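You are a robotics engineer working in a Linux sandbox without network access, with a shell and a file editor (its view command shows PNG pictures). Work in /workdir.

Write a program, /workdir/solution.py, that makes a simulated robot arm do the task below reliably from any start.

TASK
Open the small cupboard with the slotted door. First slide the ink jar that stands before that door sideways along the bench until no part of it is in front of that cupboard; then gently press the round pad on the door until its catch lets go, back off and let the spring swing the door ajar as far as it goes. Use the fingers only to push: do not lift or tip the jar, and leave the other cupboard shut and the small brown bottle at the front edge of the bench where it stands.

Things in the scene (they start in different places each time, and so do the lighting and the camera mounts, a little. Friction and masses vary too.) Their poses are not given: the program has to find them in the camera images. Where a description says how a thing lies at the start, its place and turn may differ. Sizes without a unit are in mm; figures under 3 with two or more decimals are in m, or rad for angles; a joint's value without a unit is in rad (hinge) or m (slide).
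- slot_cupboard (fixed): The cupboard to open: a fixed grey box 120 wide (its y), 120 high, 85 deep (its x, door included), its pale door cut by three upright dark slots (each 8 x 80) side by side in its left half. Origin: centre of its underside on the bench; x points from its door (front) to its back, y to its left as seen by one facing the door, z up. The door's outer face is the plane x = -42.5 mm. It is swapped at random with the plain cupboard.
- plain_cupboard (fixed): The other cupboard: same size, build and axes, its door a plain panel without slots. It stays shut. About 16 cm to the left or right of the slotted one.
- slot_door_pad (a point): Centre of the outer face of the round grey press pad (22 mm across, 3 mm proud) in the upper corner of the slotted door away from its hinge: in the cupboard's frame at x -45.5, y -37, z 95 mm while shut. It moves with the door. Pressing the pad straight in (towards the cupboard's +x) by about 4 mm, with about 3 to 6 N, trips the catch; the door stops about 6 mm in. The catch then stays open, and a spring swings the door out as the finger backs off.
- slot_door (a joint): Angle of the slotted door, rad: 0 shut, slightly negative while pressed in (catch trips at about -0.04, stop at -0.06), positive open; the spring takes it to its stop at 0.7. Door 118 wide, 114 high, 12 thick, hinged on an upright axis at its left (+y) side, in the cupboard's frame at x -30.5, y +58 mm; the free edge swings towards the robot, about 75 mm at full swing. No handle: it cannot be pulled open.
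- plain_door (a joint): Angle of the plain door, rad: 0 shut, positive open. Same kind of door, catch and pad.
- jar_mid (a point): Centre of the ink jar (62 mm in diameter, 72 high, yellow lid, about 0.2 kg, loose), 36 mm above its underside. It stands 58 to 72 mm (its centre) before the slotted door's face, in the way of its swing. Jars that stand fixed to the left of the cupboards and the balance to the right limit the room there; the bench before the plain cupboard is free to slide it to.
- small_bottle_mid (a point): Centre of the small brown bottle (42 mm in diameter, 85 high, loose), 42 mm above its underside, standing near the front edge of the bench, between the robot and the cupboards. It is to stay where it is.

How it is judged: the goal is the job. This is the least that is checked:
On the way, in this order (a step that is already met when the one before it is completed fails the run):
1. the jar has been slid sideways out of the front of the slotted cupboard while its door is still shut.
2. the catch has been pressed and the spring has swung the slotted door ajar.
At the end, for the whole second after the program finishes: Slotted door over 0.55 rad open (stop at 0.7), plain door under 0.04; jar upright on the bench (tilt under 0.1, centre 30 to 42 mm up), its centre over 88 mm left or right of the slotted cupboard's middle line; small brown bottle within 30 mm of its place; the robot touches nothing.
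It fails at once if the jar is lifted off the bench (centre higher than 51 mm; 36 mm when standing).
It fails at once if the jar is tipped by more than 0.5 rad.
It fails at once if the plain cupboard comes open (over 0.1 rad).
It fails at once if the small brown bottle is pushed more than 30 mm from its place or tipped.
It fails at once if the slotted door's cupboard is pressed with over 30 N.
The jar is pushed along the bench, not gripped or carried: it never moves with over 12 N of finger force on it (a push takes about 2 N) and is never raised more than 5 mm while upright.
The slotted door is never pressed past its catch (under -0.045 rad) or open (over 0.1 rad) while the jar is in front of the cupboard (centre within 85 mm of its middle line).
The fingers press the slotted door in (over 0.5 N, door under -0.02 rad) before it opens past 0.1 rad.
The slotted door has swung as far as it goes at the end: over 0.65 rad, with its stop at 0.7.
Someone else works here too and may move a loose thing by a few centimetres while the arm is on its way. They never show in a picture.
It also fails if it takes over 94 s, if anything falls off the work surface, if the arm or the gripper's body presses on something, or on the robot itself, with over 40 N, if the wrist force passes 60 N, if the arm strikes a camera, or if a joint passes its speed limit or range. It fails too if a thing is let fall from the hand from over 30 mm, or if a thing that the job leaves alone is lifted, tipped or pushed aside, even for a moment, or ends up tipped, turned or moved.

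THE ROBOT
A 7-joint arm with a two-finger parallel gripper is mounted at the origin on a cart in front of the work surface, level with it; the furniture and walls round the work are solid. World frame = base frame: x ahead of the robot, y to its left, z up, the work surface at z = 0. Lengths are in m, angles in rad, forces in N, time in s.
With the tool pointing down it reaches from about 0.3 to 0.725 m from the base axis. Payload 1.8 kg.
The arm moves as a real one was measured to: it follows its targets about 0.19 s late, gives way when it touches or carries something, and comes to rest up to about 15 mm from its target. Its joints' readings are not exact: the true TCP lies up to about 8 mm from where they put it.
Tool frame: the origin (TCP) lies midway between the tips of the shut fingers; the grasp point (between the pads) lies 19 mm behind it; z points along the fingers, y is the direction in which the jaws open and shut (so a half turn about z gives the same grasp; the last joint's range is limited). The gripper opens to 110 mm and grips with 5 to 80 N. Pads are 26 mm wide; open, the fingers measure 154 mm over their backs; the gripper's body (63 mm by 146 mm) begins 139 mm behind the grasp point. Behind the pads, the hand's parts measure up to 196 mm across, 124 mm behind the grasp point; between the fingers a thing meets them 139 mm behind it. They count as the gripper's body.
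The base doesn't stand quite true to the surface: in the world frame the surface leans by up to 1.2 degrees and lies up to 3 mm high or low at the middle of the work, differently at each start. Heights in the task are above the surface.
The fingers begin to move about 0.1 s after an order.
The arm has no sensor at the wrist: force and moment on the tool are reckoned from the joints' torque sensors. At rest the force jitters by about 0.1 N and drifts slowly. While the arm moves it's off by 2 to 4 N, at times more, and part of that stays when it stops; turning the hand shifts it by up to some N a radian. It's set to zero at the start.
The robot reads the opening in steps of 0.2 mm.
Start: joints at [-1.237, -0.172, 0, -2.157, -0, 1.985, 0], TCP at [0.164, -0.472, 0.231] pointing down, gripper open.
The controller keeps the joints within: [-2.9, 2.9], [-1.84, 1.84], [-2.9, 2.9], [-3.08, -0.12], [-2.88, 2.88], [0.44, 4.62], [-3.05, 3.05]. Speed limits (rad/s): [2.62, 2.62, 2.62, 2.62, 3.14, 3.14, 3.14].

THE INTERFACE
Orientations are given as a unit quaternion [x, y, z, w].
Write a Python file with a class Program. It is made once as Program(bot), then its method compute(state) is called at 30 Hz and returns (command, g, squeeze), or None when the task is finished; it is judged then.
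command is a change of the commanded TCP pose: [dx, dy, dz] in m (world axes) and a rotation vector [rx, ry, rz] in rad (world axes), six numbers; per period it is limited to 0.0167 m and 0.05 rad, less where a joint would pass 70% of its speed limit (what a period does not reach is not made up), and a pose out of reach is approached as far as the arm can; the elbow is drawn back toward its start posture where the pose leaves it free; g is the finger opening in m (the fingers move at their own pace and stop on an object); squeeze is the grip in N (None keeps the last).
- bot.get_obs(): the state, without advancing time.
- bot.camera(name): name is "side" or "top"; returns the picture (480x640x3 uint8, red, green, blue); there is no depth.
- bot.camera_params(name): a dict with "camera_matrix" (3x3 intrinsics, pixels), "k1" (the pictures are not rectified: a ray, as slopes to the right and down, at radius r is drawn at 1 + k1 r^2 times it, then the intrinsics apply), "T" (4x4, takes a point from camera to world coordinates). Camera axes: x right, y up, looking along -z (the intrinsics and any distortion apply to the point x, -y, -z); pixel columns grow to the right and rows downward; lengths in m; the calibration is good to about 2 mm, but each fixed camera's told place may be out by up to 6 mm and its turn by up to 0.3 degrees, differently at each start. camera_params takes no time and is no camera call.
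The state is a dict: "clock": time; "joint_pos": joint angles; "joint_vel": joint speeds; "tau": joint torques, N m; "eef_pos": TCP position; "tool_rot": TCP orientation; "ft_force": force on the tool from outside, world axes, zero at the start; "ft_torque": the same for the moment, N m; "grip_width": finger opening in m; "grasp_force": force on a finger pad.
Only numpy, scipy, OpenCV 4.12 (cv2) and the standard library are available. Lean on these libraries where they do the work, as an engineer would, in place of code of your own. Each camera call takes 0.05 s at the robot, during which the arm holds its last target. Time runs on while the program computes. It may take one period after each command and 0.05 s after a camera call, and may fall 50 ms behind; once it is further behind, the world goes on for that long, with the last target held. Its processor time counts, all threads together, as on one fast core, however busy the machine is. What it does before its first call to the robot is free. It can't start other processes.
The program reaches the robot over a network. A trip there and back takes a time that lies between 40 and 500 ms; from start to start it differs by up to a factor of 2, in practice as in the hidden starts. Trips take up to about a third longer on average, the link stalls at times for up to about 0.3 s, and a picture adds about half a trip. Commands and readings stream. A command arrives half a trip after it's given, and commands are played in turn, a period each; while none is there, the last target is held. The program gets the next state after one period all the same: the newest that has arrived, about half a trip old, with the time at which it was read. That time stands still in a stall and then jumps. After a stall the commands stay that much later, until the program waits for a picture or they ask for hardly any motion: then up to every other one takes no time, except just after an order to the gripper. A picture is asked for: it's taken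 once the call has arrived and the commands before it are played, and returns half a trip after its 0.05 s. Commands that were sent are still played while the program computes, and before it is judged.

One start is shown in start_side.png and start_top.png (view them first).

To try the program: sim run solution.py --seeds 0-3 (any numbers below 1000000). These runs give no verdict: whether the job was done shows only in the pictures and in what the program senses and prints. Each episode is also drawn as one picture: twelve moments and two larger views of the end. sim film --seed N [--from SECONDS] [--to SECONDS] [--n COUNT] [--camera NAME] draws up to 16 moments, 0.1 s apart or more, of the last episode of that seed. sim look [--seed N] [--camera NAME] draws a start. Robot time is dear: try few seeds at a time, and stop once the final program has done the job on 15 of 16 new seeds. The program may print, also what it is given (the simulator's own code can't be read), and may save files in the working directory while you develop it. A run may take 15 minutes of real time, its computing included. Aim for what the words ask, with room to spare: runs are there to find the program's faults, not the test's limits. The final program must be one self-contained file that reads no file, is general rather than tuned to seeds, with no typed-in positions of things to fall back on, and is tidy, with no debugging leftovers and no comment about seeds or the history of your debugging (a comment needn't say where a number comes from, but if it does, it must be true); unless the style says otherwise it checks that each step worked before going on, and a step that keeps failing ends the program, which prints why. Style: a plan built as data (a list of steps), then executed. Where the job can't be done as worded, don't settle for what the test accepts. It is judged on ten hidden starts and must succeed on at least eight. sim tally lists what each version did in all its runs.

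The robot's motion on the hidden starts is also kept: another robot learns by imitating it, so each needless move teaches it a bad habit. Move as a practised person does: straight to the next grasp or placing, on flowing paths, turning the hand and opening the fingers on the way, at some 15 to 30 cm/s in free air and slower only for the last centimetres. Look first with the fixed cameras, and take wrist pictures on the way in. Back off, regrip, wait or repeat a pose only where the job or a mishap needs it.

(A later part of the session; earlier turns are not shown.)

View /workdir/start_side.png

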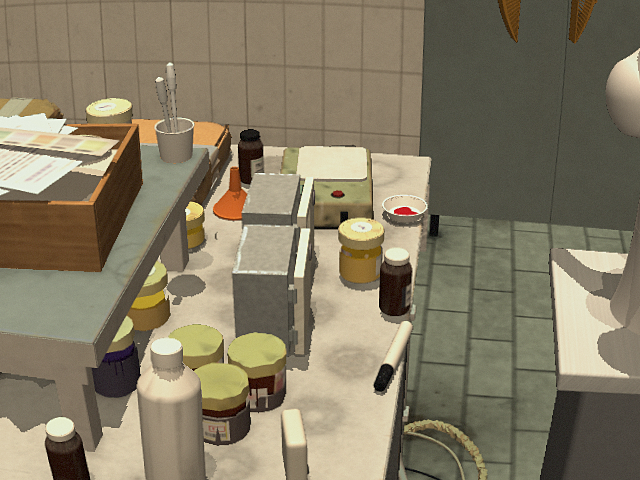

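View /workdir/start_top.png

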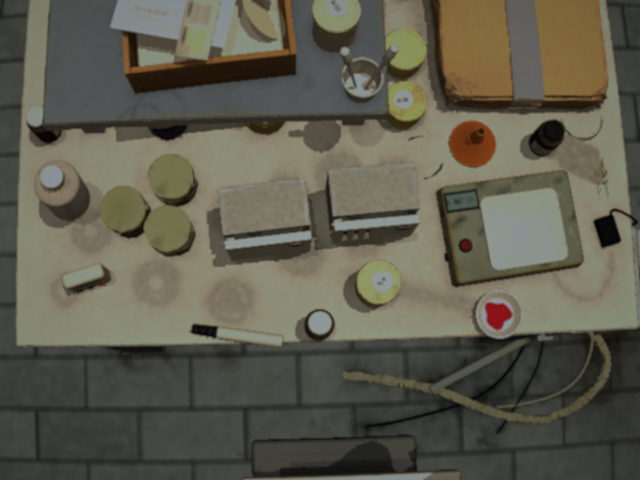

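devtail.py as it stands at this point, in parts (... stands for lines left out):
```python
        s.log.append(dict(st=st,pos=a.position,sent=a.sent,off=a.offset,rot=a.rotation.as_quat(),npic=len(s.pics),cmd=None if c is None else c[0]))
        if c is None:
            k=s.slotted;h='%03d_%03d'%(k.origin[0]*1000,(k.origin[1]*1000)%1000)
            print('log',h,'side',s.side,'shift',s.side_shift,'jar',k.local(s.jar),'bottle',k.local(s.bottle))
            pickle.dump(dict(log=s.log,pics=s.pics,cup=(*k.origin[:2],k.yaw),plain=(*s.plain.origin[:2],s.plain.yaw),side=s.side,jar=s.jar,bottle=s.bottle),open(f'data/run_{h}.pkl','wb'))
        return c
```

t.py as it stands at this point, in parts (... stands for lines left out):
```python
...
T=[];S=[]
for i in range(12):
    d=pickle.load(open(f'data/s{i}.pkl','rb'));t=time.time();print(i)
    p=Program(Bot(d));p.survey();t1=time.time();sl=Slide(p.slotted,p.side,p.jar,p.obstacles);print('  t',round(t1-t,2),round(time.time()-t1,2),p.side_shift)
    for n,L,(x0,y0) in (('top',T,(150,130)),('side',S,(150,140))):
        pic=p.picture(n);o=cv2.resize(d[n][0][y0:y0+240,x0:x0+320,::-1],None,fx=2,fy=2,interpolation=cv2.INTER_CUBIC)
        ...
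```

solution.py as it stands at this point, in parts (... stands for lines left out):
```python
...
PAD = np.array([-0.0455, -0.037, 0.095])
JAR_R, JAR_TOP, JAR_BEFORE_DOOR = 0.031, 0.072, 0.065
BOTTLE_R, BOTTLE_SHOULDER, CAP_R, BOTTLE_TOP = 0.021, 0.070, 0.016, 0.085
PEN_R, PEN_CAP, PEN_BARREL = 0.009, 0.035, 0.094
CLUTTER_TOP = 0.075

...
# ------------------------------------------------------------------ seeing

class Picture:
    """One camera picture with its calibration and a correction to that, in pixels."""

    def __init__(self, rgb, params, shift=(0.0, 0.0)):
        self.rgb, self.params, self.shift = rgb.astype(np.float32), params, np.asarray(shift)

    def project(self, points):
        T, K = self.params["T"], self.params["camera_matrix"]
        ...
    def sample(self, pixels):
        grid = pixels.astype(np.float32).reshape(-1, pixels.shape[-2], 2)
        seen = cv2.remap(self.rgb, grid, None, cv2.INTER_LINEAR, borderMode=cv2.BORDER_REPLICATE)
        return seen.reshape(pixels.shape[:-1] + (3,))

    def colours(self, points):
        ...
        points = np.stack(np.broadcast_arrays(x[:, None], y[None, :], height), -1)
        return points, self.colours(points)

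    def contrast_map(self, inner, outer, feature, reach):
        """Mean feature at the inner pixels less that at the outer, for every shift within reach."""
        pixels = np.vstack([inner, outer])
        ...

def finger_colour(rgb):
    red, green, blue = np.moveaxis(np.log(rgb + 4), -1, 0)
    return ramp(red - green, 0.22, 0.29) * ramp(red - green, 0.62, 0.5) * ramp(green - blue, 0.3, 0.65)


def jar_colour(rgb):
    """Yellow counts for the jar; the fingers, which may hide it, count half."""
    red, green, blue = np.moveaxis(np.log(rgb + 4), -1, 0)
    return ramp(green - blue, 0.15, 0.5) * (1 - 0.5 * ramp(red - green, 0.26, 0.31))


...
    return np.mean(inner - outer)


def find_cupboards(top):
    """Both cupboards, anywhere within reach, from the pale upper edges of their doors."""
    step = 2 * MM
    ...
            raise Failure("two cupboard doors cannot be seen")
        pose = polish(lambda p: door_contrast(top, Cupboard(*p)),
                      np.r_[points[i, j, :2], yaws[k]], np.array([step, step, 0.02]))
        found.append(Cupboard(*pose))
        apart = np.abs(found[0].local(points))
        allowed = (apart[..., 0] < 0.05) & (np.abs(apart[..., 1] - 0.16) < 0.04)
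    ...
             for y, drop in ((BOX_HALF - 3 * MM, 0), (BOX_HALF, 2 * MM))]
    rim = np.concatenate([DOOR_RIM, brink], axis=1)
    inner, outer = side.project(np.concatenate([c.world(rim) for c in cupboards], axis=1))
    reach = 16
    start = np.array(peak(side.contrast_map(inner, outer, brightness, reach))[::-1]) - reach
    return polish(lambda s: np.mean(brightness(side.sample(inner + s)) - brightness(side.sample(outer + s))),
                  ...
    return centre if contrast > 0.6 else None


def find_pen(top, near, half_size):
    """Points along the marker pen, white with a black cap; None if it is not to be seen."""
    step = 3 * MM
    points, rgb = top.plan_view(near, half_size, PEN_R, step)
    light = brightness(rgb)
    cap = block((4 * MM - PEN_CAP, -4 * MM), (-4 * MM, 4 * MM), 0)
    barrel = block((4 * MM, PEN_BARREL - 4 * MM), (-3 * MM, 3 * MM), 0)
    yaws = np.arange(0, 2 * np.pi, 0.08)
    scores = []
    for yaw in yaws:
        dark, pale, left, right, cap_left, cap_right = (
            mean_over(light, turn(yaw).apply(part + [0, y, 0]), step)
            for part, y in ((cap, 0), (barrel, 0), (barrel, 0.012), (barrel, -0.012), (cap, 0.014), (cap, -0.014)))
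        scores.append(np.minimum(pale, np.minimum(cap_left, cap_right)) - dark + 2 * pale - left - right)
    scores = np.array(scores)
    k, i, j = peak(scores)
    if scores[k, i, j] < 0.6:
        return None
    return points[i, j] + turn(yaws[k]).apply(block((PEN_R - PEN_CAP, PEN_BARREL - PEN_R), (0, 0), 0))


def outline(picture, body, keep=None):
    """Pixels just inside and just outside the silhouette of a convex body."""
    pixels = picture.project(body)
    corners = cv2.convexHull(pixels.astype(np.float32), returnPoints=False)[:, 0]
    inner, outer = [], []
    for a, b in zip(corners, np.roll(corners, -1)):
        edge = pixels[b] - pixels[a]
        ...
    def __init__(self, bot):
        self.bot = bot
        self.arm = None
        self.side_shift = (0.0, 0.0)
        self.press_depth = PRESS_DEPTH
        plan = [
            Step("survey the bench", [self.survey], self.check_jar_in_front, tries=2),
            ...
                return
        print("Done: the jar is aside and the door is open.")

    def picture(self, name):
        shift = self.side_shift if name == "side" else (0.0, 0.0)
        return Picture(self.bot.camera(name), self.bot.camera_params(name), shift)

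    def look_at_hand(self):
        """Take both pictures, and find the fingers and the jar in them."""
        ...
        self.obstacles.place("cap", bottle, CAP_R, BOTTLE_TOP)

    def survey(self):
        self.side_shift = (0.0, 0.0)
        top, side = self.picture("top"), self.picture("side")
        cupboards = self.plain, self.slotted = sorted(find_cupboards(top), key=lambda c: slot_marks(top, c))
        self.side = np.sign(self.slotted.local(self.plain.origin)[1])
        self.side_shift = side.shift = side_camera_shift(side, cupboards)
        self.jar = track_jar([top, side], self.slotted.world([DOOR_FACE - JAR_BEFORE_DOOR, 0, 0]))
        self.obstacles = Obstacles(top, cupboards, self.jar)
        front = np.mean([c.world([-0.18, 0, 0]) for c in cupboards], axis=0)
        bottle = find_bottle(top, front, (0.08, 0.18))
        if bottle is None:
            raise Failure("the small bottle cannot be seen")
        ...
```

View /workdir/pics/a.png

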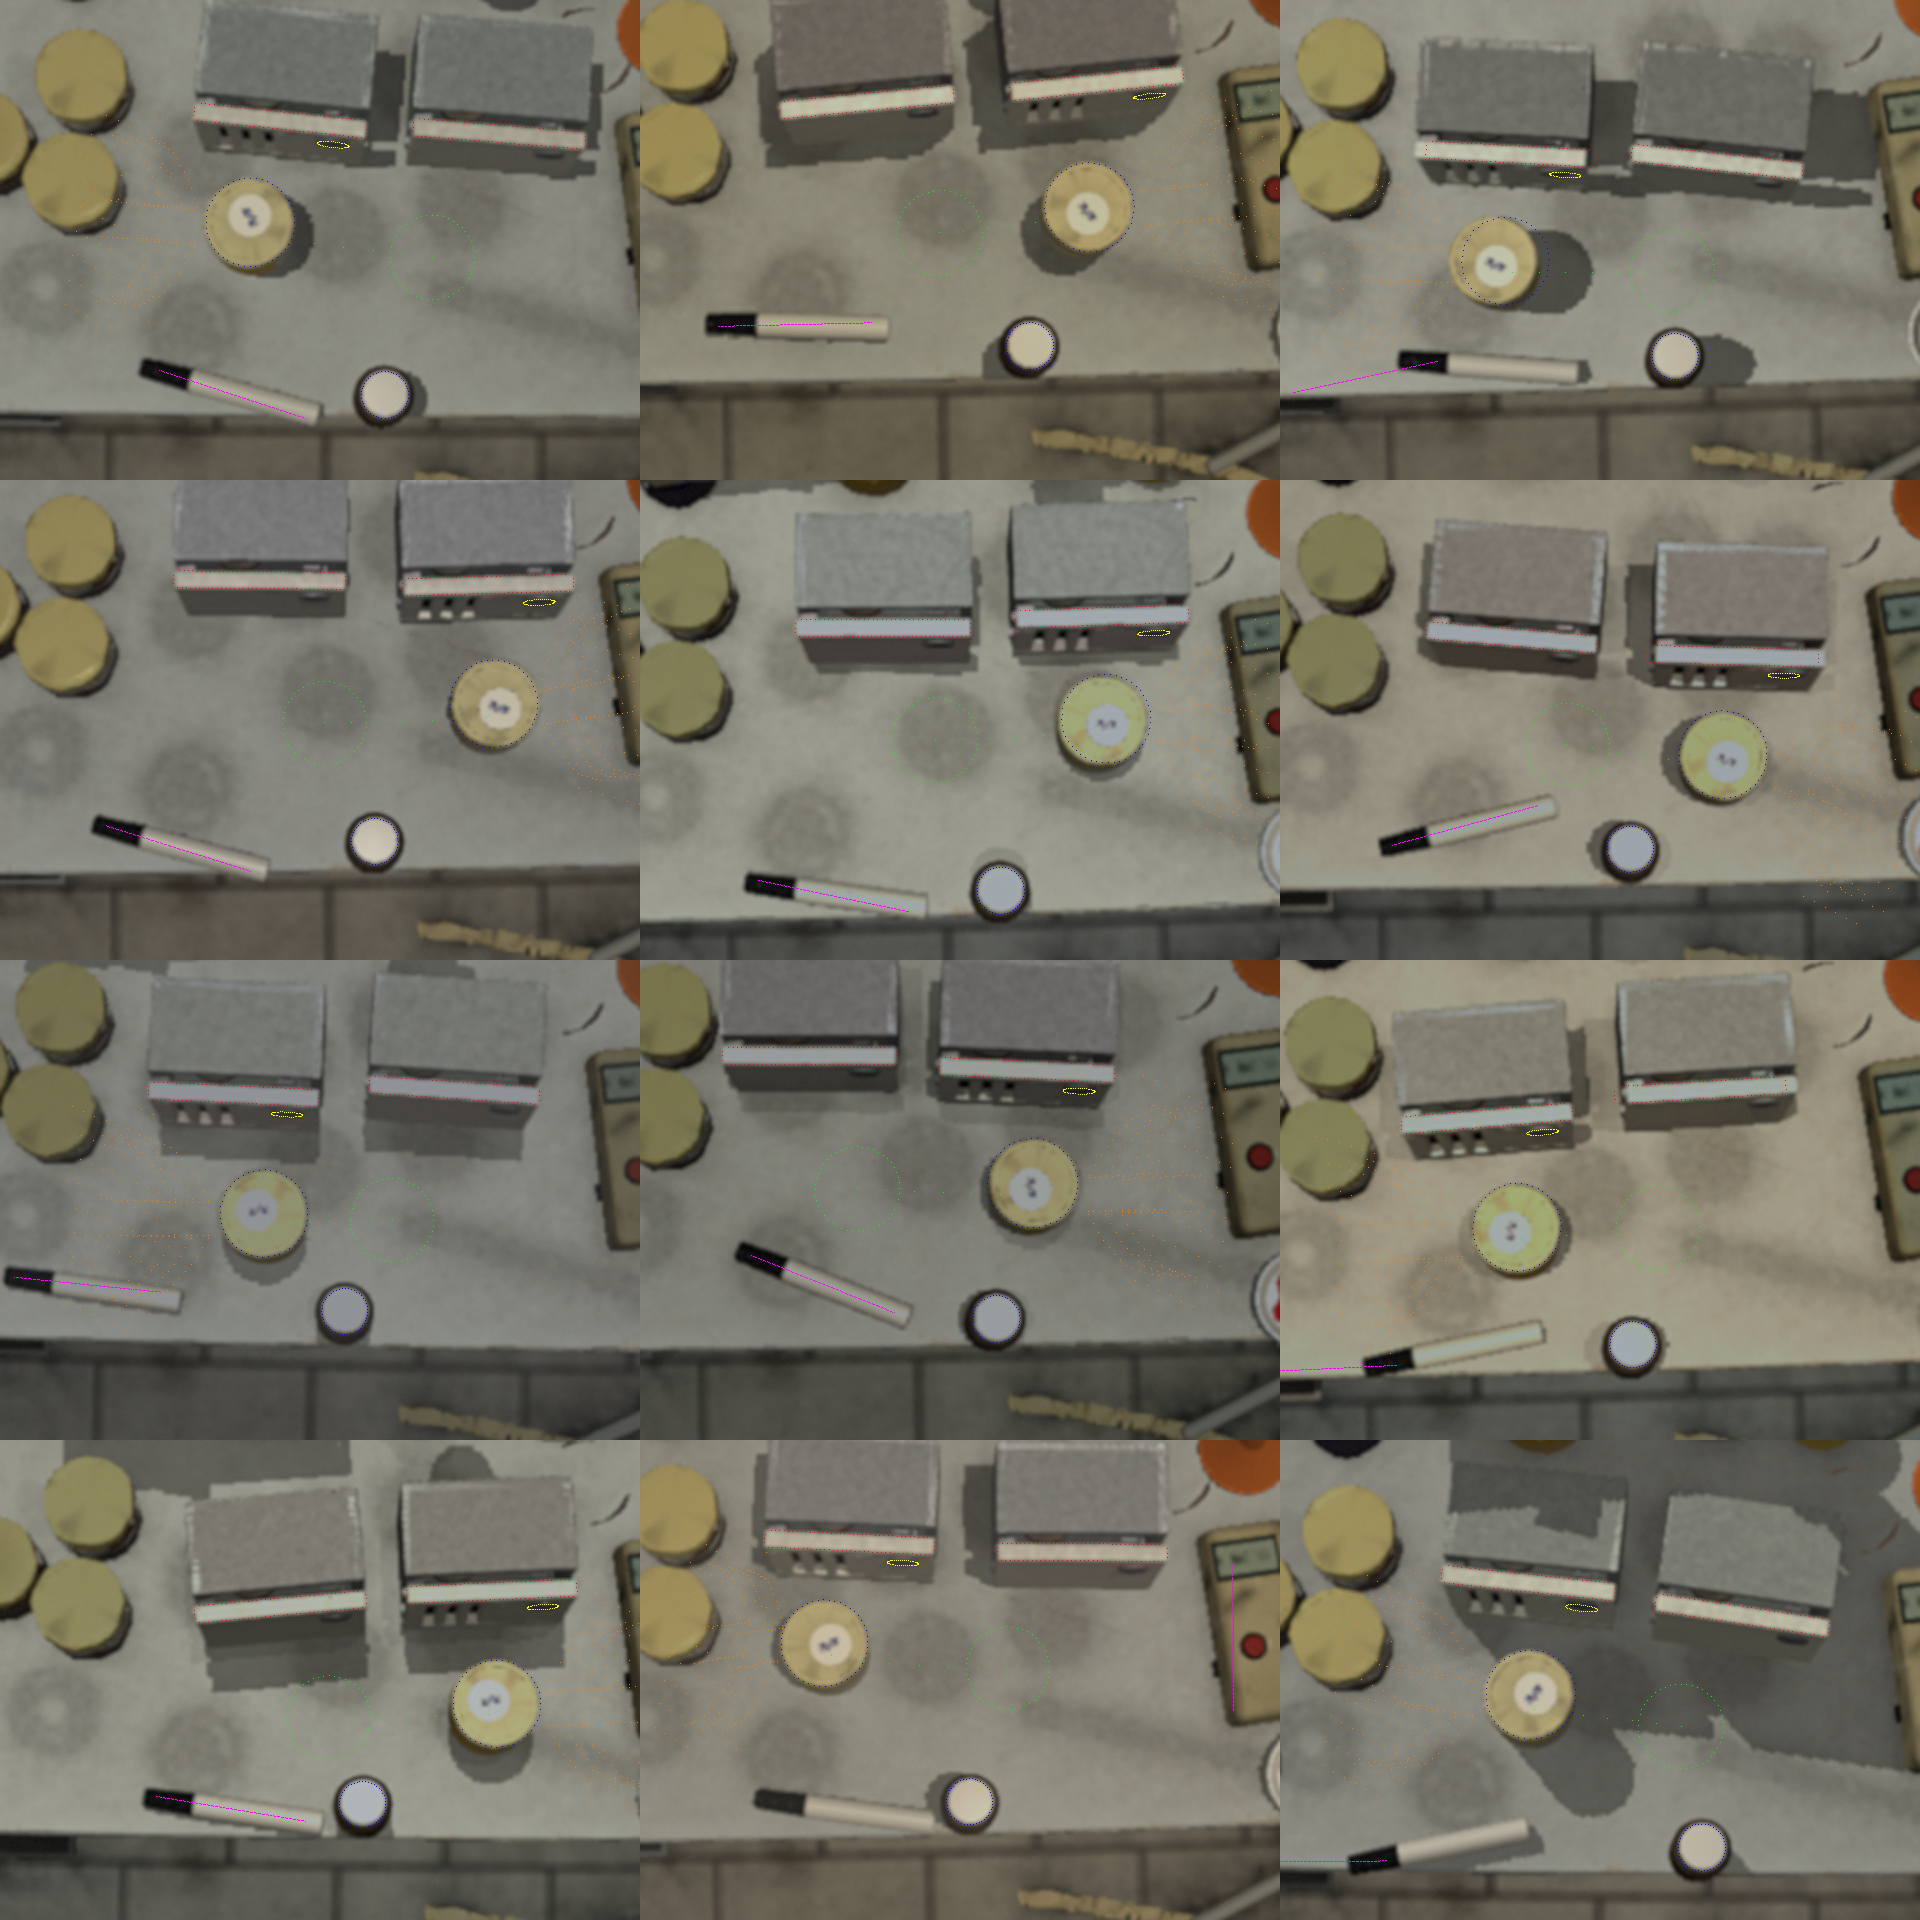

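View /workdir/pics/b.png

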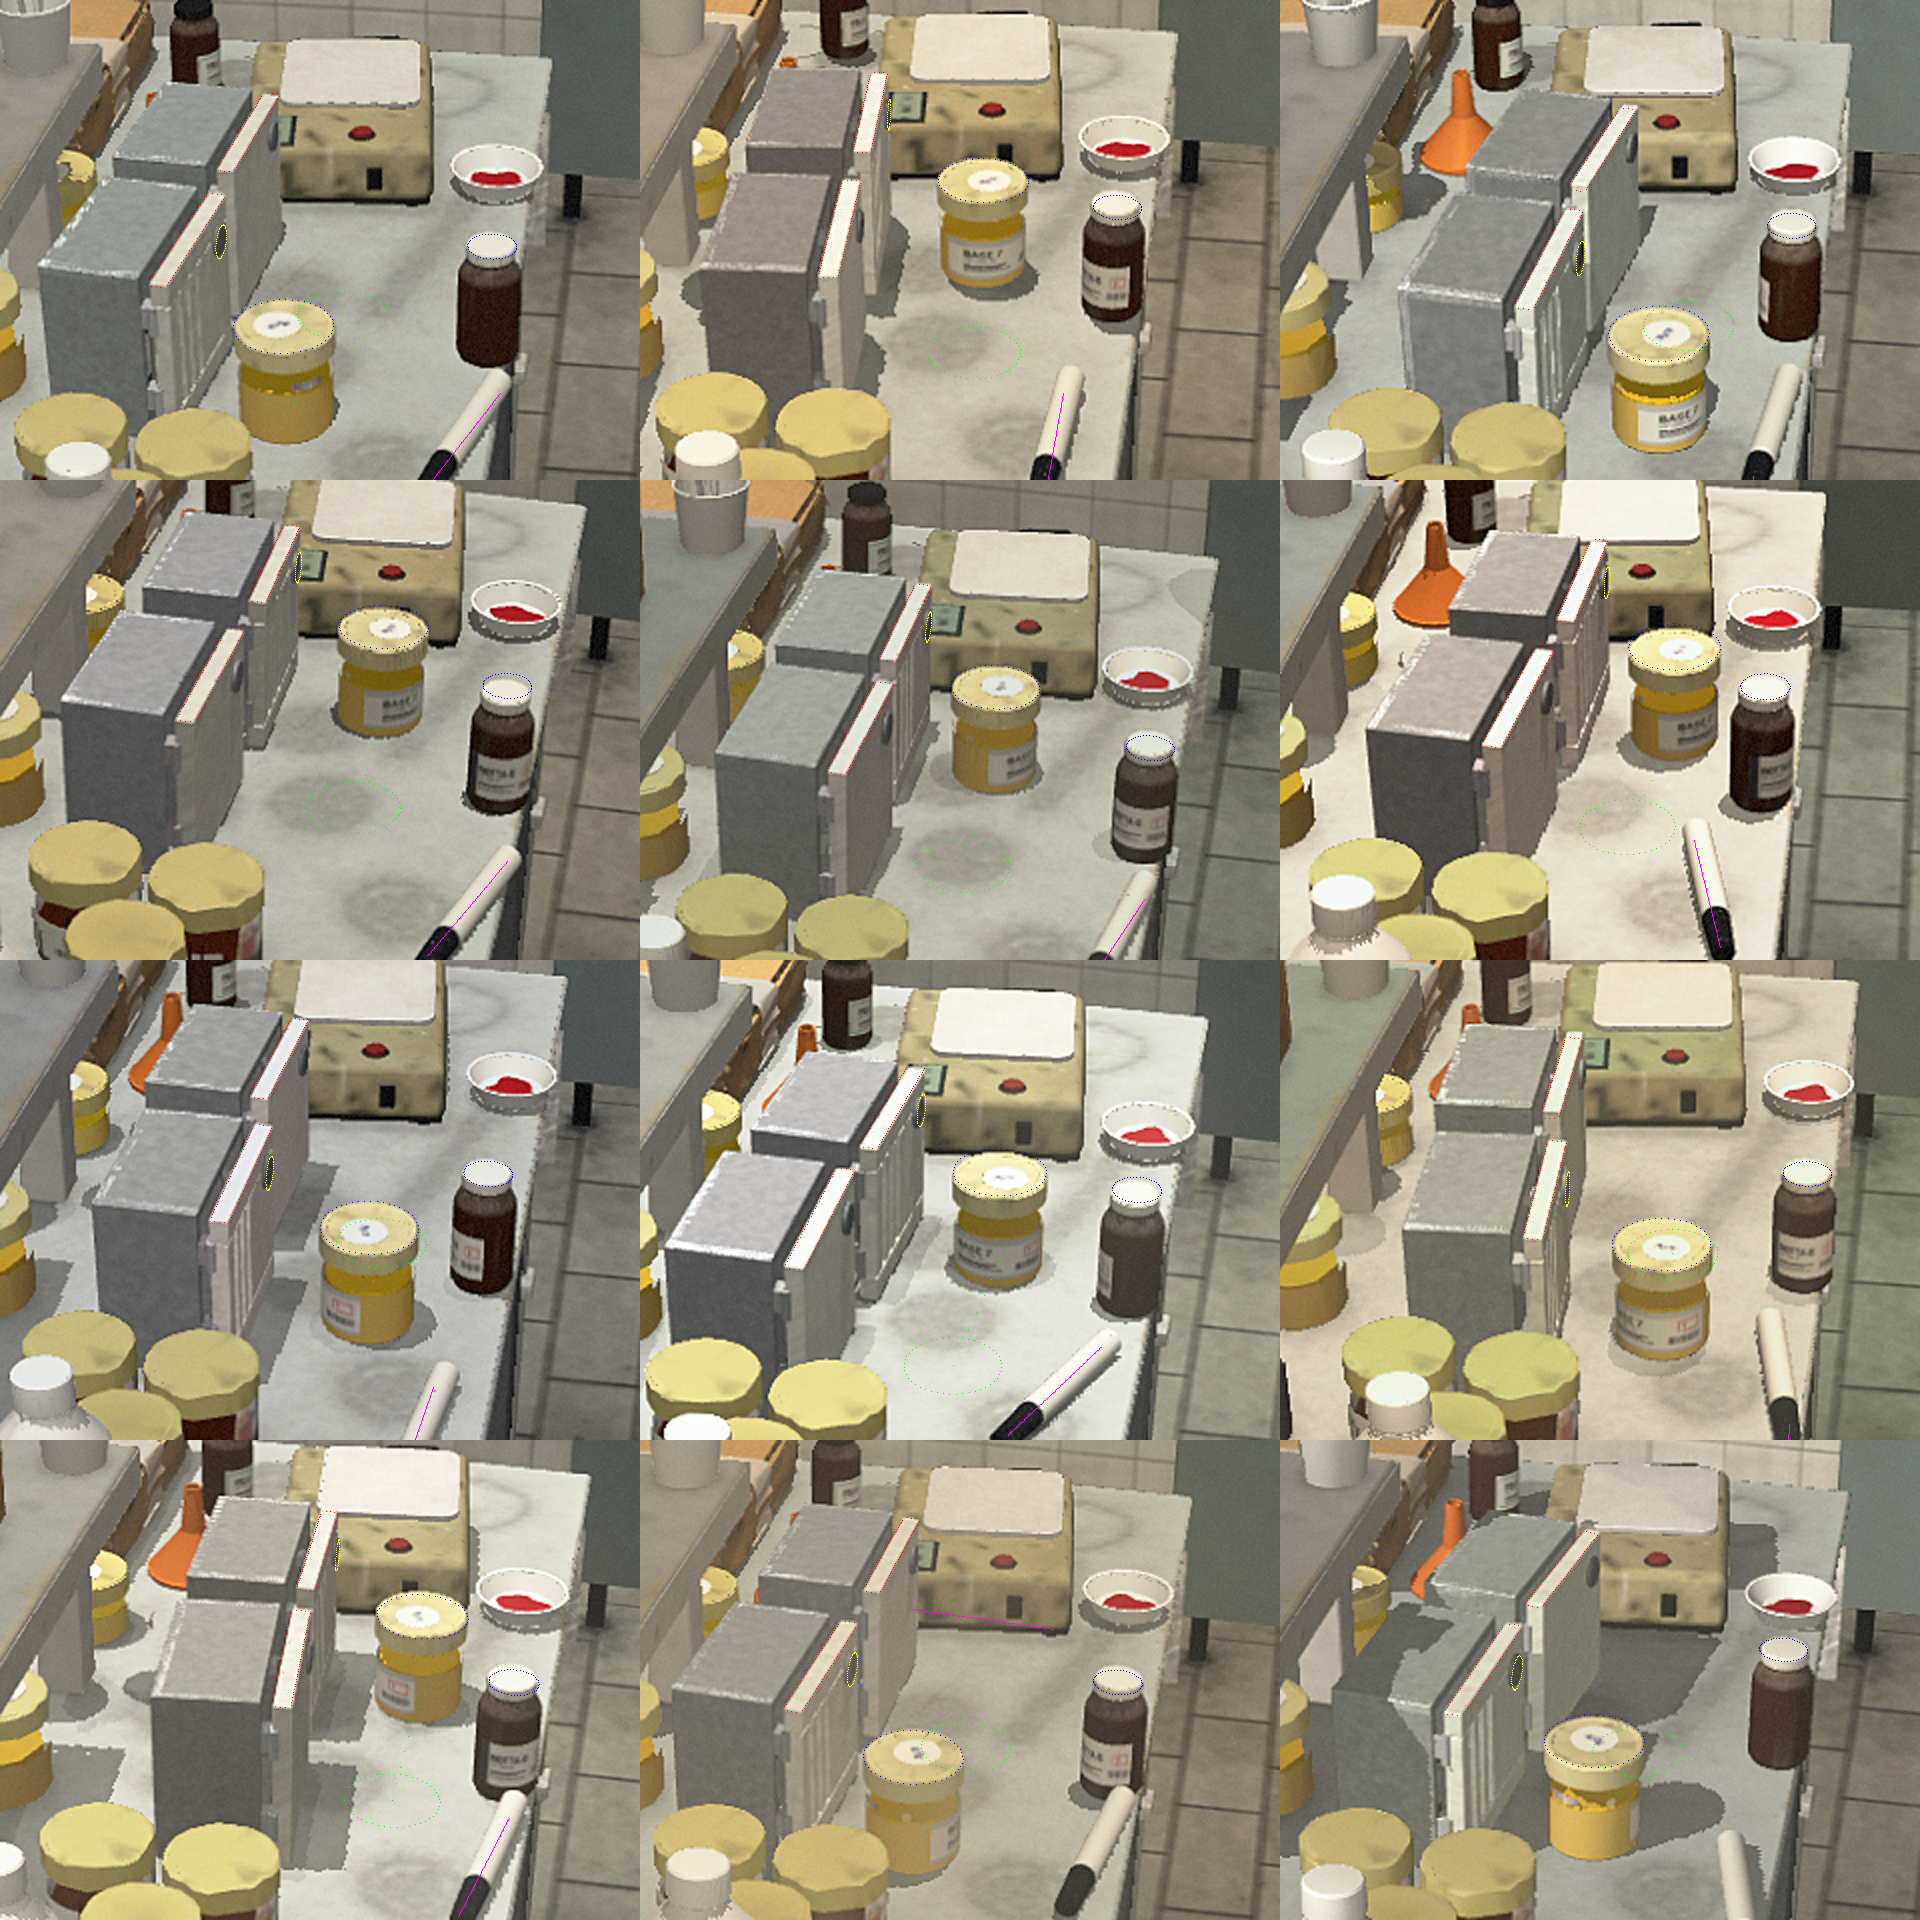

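```bash
cd /workdir; cat > ed.py <<'E'
import re
s=open('solution.py').read()
def rep(a,b):
    global s
    assert s.count(a)==1,(s.count(a),a); s=s.replace(a,b)
def repdef(name,new):
    global s
    m=re.search(r'^(def|class) '+name+r'\b.*?(?=\n\n\n)',s,re.S|re.M); s=s[:m.start()]+new.strip('\n')+s[m.end():]
def repmeth(name,new):
    global s
    m=re.search(r'^    def '+name+r'\(.*?(?=\n\n    (def|@)|\n\n\n|\n\Z)',s,re.S|re.M); s=s[:m.start()]+new.strip('\n')+s[m.end():]
def save(): open('solution.py','w').write(s)
E
cat > e1.py <<'E'
from ed import *
rep('''    """One camera picture with its calibration and a correction to that, in pixels."""

    def __init__(self, rgb, params, shift=(0.0, 0.0)):
        self.rgb, self.params, self.shift = rgb.astype(np.float32), params, np.asarray(shift)
''','''    """One camera picture with its calibration, a correction to that in pixels, and a white balance."""

    def __init__(self, rgb, params, shift=(0.0, 0.0), white=1.0):
        self.rgb, self.params = rgb.astype(np.float32), params
        self.shift, self.white = np.asarray(shift), np.float32(white)
''')
rep("return seen.reshape(pixels.shape[:-1] + (3,))","return seen.reshape(pixels.shape[:-1] + (3,)) / self.white")
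rep('''    def contrast_map(''','''    def balance(self, bench):
        """Make the bench round this point look grey."""
        colour = np.median(self.plan_view(bench, (0.05, 0.14), 0.0, 3 * MM)[1], axis=(0, 1))
        self.white = self.white * colour / colour.mean()

    def contrast_map(''')
rep("ramp(red - green, 0.22, 0.29) * ramp(red - green, 0.62, 0.5) * ramp(green - blue, 0.3, 0.65)","ramp(red - green, 0.2, 0.27) * ramp(red - green, 0.6, 0.48) * ramp(green - blue, 0.25, 0.6)")
rep("ramp(green - blue, 0.15, 0.5) * (1 - 0.5 * ramp(red - green, 0.26, 0.31))","ramp(green - blue, 0.05, 0.3) * (1 - 0.5 * ramp(red - green, 0.24, 0.29))")
rep("found.append(Cupboard(*pose))","found.append(centre_sideways(top, Cupboard(*pose)))")
rep('''def find_cupboards(''','''def centre_sideways(top, cupboard):
    """Shift a cupboard along its door until both its sides lie on edges, be they light or dark."""
    shifts = np.arange(-0.012, 0.012, 0.25 * MM)
    side = np.vstack([block((DOOR_FACE, BOX_FRONT), (DOOR_HALF, DOOR_HALF), DOOR_TOP),
                      block((BOX_FRONT, BOX_BACK), (BOX_HALF, BOX_HALF), BOX_TOP)[::3]])
    score = 0
    for sign in (1, -1):
        a, b = (np.log(8 + top.colours(cupboard.world(side * [1, sign, 1] + np.outer(shifts + d, [0, 1, 0])[:, None])))
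                for d in (-MM, MM))
        score = score + np.sqrt(np.linalg.norm(a - b, axis=-1).mean(1))
    return Cupboard(*cupboard.world([0, shifts[np.argmax(score)], 0])[:2], cupboard.yaw)


def find_cupboards(''')
rep("reach = 16","reach = 24")
repdef('find_pen','''
def find_pen(top, near, half_size):
    """Points along the marker pen, a white barrel that runs out of a black cap; None if none is seen."""
    points, rgb = top.plan_view(near, half_size, PEN_R, 2 * MM)
    light = cv2.GaussianBlur(brightness(rgb), (0, 0), 3)
    pits = np.argwhere(light == ndimage.minimum_filter(light, 15))
    caps = points[tuple(pits[np.argsort(light[tuple(pits.T)])[:10]].T)]
    along = np.linspace(PEN_CAP / 2 + 4 * MM, PEN_CAP / 2 + PEN_BARREL - 4 * MM, 20)
    barrel = np.stack(np.broadcast_arrays(along, np.array([0, 7, 10, -7, -10])[:, None] * MM, 0), -1)
    cap = np.stack(np.broadcast_arrays(np.linspace(-0.4, 0.4, 20) * PEN_CAP, np.array([[-4], [4]]) * MM, 0), -1)
    model = np.concatenate([barrel, cap])

    def score(x, y, yaw):
        placed = model @ np.swapaxes(turn(yaw).as_matrix(), -1, -2)[..., None, :, :] + [x, y, PEN_R]
        rows = np.moveaxis(brightness(top.colours(placed)), -2, 0)
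        ridge = np.quantile(rows[0] - np.maximum(rows[1:3].min(0), rows[3:5].min(0)), 0.3, axis=-1)
        return np.minimum(ridge, 0.25) * 5 + rows[0].mean(-1) - rows[5:].mean((0, -1))

    yaws = np.arange(0, 2 * np.pi, 0.04)
    i, k = peak(np.array([score(x, y, yaws) for x, y, _ in caps]))
    x, y, yaw = polish(lambda p: score(*p), np.r_[caps[i, :2], yaws[k]], np.array([2 * MM, 2 * MM, 0.02]))
    print('pen',score(x, y, yaw))
    if score(x, y, yaw) < 1.0:
        return None
    return turn(yaw).apply(block((PEN_R - PEN_CAP / 2, PEN_CAP / 2 + PEN_BARREL - PEN_R), (0, 0), 0)) + [x, y, 0]
''')
rep('''        self.side_shift = (0.0, 0.0)
        self.press_depth''','''        self.adjustments = {}       # per camera: pixel shift and white balance
        self.press_depth''')
repmeth('picture','''
    def picture(self, name):
        return Picture(self.bot.camera(name), self.bot.camera_params(name), *self.adjustments.get(name, ()))
''')
rep('''        self.side_shift = (0.0, 0.0)
        top, side''','''        self.adjustments = {}
        top, side''')
rep('''        self.side_shift = side.shift = side_camera_shift(side, cupboards)
''','''        side.shift = side_camera_shift(side, cupboards)
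        for name, picture in (("top", top), ("side", side)):
            picture.balance(np.mean([c.world([DOOR_FACE - JAR_BEFORE_DOOR, 0, 0]) for c in cupboards], axis=0))
            self.adjustments[name] = picture.shift, picture.white
''')
rep("0.009, 0.035, 0.094","0.009, 0.035, 0.097")
save()
E
python3 e1.py; sed -i 's/s.side_shift/s.adjustments/' devtail.py; sed -i "s/p.side_shift/p.adjustments['side'],p.adjustments['top'][1]/" t.py; python3 t.py
```

View /workdir/pics/a.png

```text
0
  locate jar_colour [ 7. 15.  0.] [0.61 0.61]
pen 3.2693996
  pen t 0.05 True
  slide start [-0.1021  0.0156] room 17.4 [ 0.    -0.002  0.014  0.023  0.011  0.135  0.25   0.139  0.12 ]
  t 0.53 0.08 (array([3.6411, 6.1334]), array([1.0447, 1.0351, 0.9202], dtype=float32)) [1.0404 1.0343 0.9253]
1
  locate jar_colour [-7.5 10.5  0. ] [0.53 0.47]
pen 3.3089027
  pen t 0.05 True
  slide start [-0.1141  0.0111] room 18.9 [-0.    -0.     0.014  0.002 -0.     0.242  0.25   0.101  0.1  ]
  t 0.48 0.04 (array([-0.8569, -2.1924]), array([1.0706, 1.0278, 0.9015], dtype=float32)) [1.0748 1.043  0.8823]
2
  locate jar_colour [3. 3. 0.] [0.48 0.57]
pen 3.2873292
  pen t 0.05 True
  slide start [-0.1048  0.0032] room 17.1 [-0.     0.006  0.014  0.039  0.031  0.147  0.24   0.164  0.153]
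  t 0.48 0.08 (array([-2.3847,  7.4504]), array([1.0531, 1.0306, 0.9162], dtype=float32)) [1.0492 1.0357 0.9151]
3
  locate jar_colour [-4.5 -4.5  0. ] [0.44 0.45]
pen 3.3259244
  pen t 0.05 True
  slide start [-0.1121 -0.0044] room 14.3 [-0.001 -0.     0.01   0.06   0.004  0.129  0.251  0.083  0.092]
  t 0.47 0.15 (array([ 0.0804, -1.1807]), array([1.036 , 1.0232, 0.9408], dtype=float32)) [1.03   1.0265 0.9435]
4
  locate jar_colour [ 7.  -4.5  0. ] [0.53 0.41]
pen 3.3017373
  pen t 0.05 True
  slide start [-0.1005 -0.0045] room 16.9 [-0.001 -0.002  0.013  0.022 -0.014  0.089  0.248  0.164  0.124]
  t 0.47 0.14 (array([-5.5383,  1.0106]), array([1.0485, 1.0298, 0.9217], dtype=float32)) [1.0392 1.036  0.9247]
5
  locate jar_colour [8.5 8.5 0. ] [0.53 0.52]
pen 3.3258536
  pen t 0.05 True
  slide start [-0.0994  0.0089] room 11.7 [-0.     0.013  0.014 -0.112  0.048  0.194  0.5    0.198  0.35 ]
  t 0.48 0.13 (array([-1.3328,  1.3377]), array([1.0735, 1.0182, 0.9083], dtype=float32)) [1.066  1.0322 0.9018]
6
  locate jar_colour [ -6.5 -23.5   0. ] [0.51 0.7 ]
pen 2.642298
  pen t 0.06 True
  slide start [-0.1134 -0.0237] room 16.1 [ 0.     0.007  0.014  0.03  -0.023  0.25   0.395  0.1    0.111]
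  t 0.48 0.09 (array([0.7395, 0.4206]), array([1.0246, 1.0148, 0.9606], dtype=float32)) [1.0247 1.0277 0.9476]
7
  locate jar_colour [ 0.  -8.5  0. ] [0.54 0.38]
pen 3.4067419
  pen t 0.05 True
  slide start [-0.107  -0.0085] room 19.5 [-0.    -0.     0.014 -0.    -0.     0.25   0.25   0.1    0.101]
  t 0.5 0.04 (array([ 0.0605, -0.9893]), array([1.0303, 1.0259, 0.9438], dtype=float32)) [1.0333 1.0322 0.9345]
8
  locate jar_colour [  1.  -13.5   0. ] [0.66 0.52]
pen 3.2425988
  pen t 0.05 True
  slide start [-0.1073 -0.0135] room 19.6 [-0.    -0.     0.014  0.     0.     0.25   0.25   0.1    0.1  ]
  t 0.48 0.04 (array([ 1.8078, -4.0807]), array([1.0961, 1.0367, 0.8672], dtype=float32)) [1.0932 1.0391 0.8677]
9
  locate jar_colour [-1. -6.  0.] [0.67 0.48]
pen 3.340439
  pen t 0.05 True
  slide start [-0.1088 -0.0059] room 16.7 [ 0.     0.004  0.014 -0.015  0.025  0.155  0.35   0.119  0.137]
  t 0.48 0.08 (array([1.4831, 9.0313]), array([1.0385, 1.0176, 0.9439], dtype=float32)) [1.0462 1.0378 0.9159]
10
  locate jar_colour [ 7.5 16.   0. ] [0.49 0.29]
pen 2.6296895
  pen t 0.06 True
  slide start [-0.1013  0.0165] room 13.2 [-0.003 -0.003  0.009 -0.113  0.016  0.08   0.248  0.182  0.119]
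  t 0.49 0.1 (array([-1.5734,  4.2803]), array([1.0835, 1.039 , 0.8775], dtype=float32)) [1.0605 1.0293 0.9102]
11
  locate jar_colour [ 1.5 -8.5  0. ] [0.49 0.54]
pen 3.3298895
  pen t 0.05 True
  slide start [-0.1052 -0.0083] room 19.1 [-0.    -0.001  0.014  0.003  0.004  0.249  0.249  0.109  0.107]
  t 0.48 0.05 (array([-14.7085,   0.1666]), array([1.0789, 1.0322, 0.8889], dtype=float32)) [1.0409 1.0239 0.9351]
```

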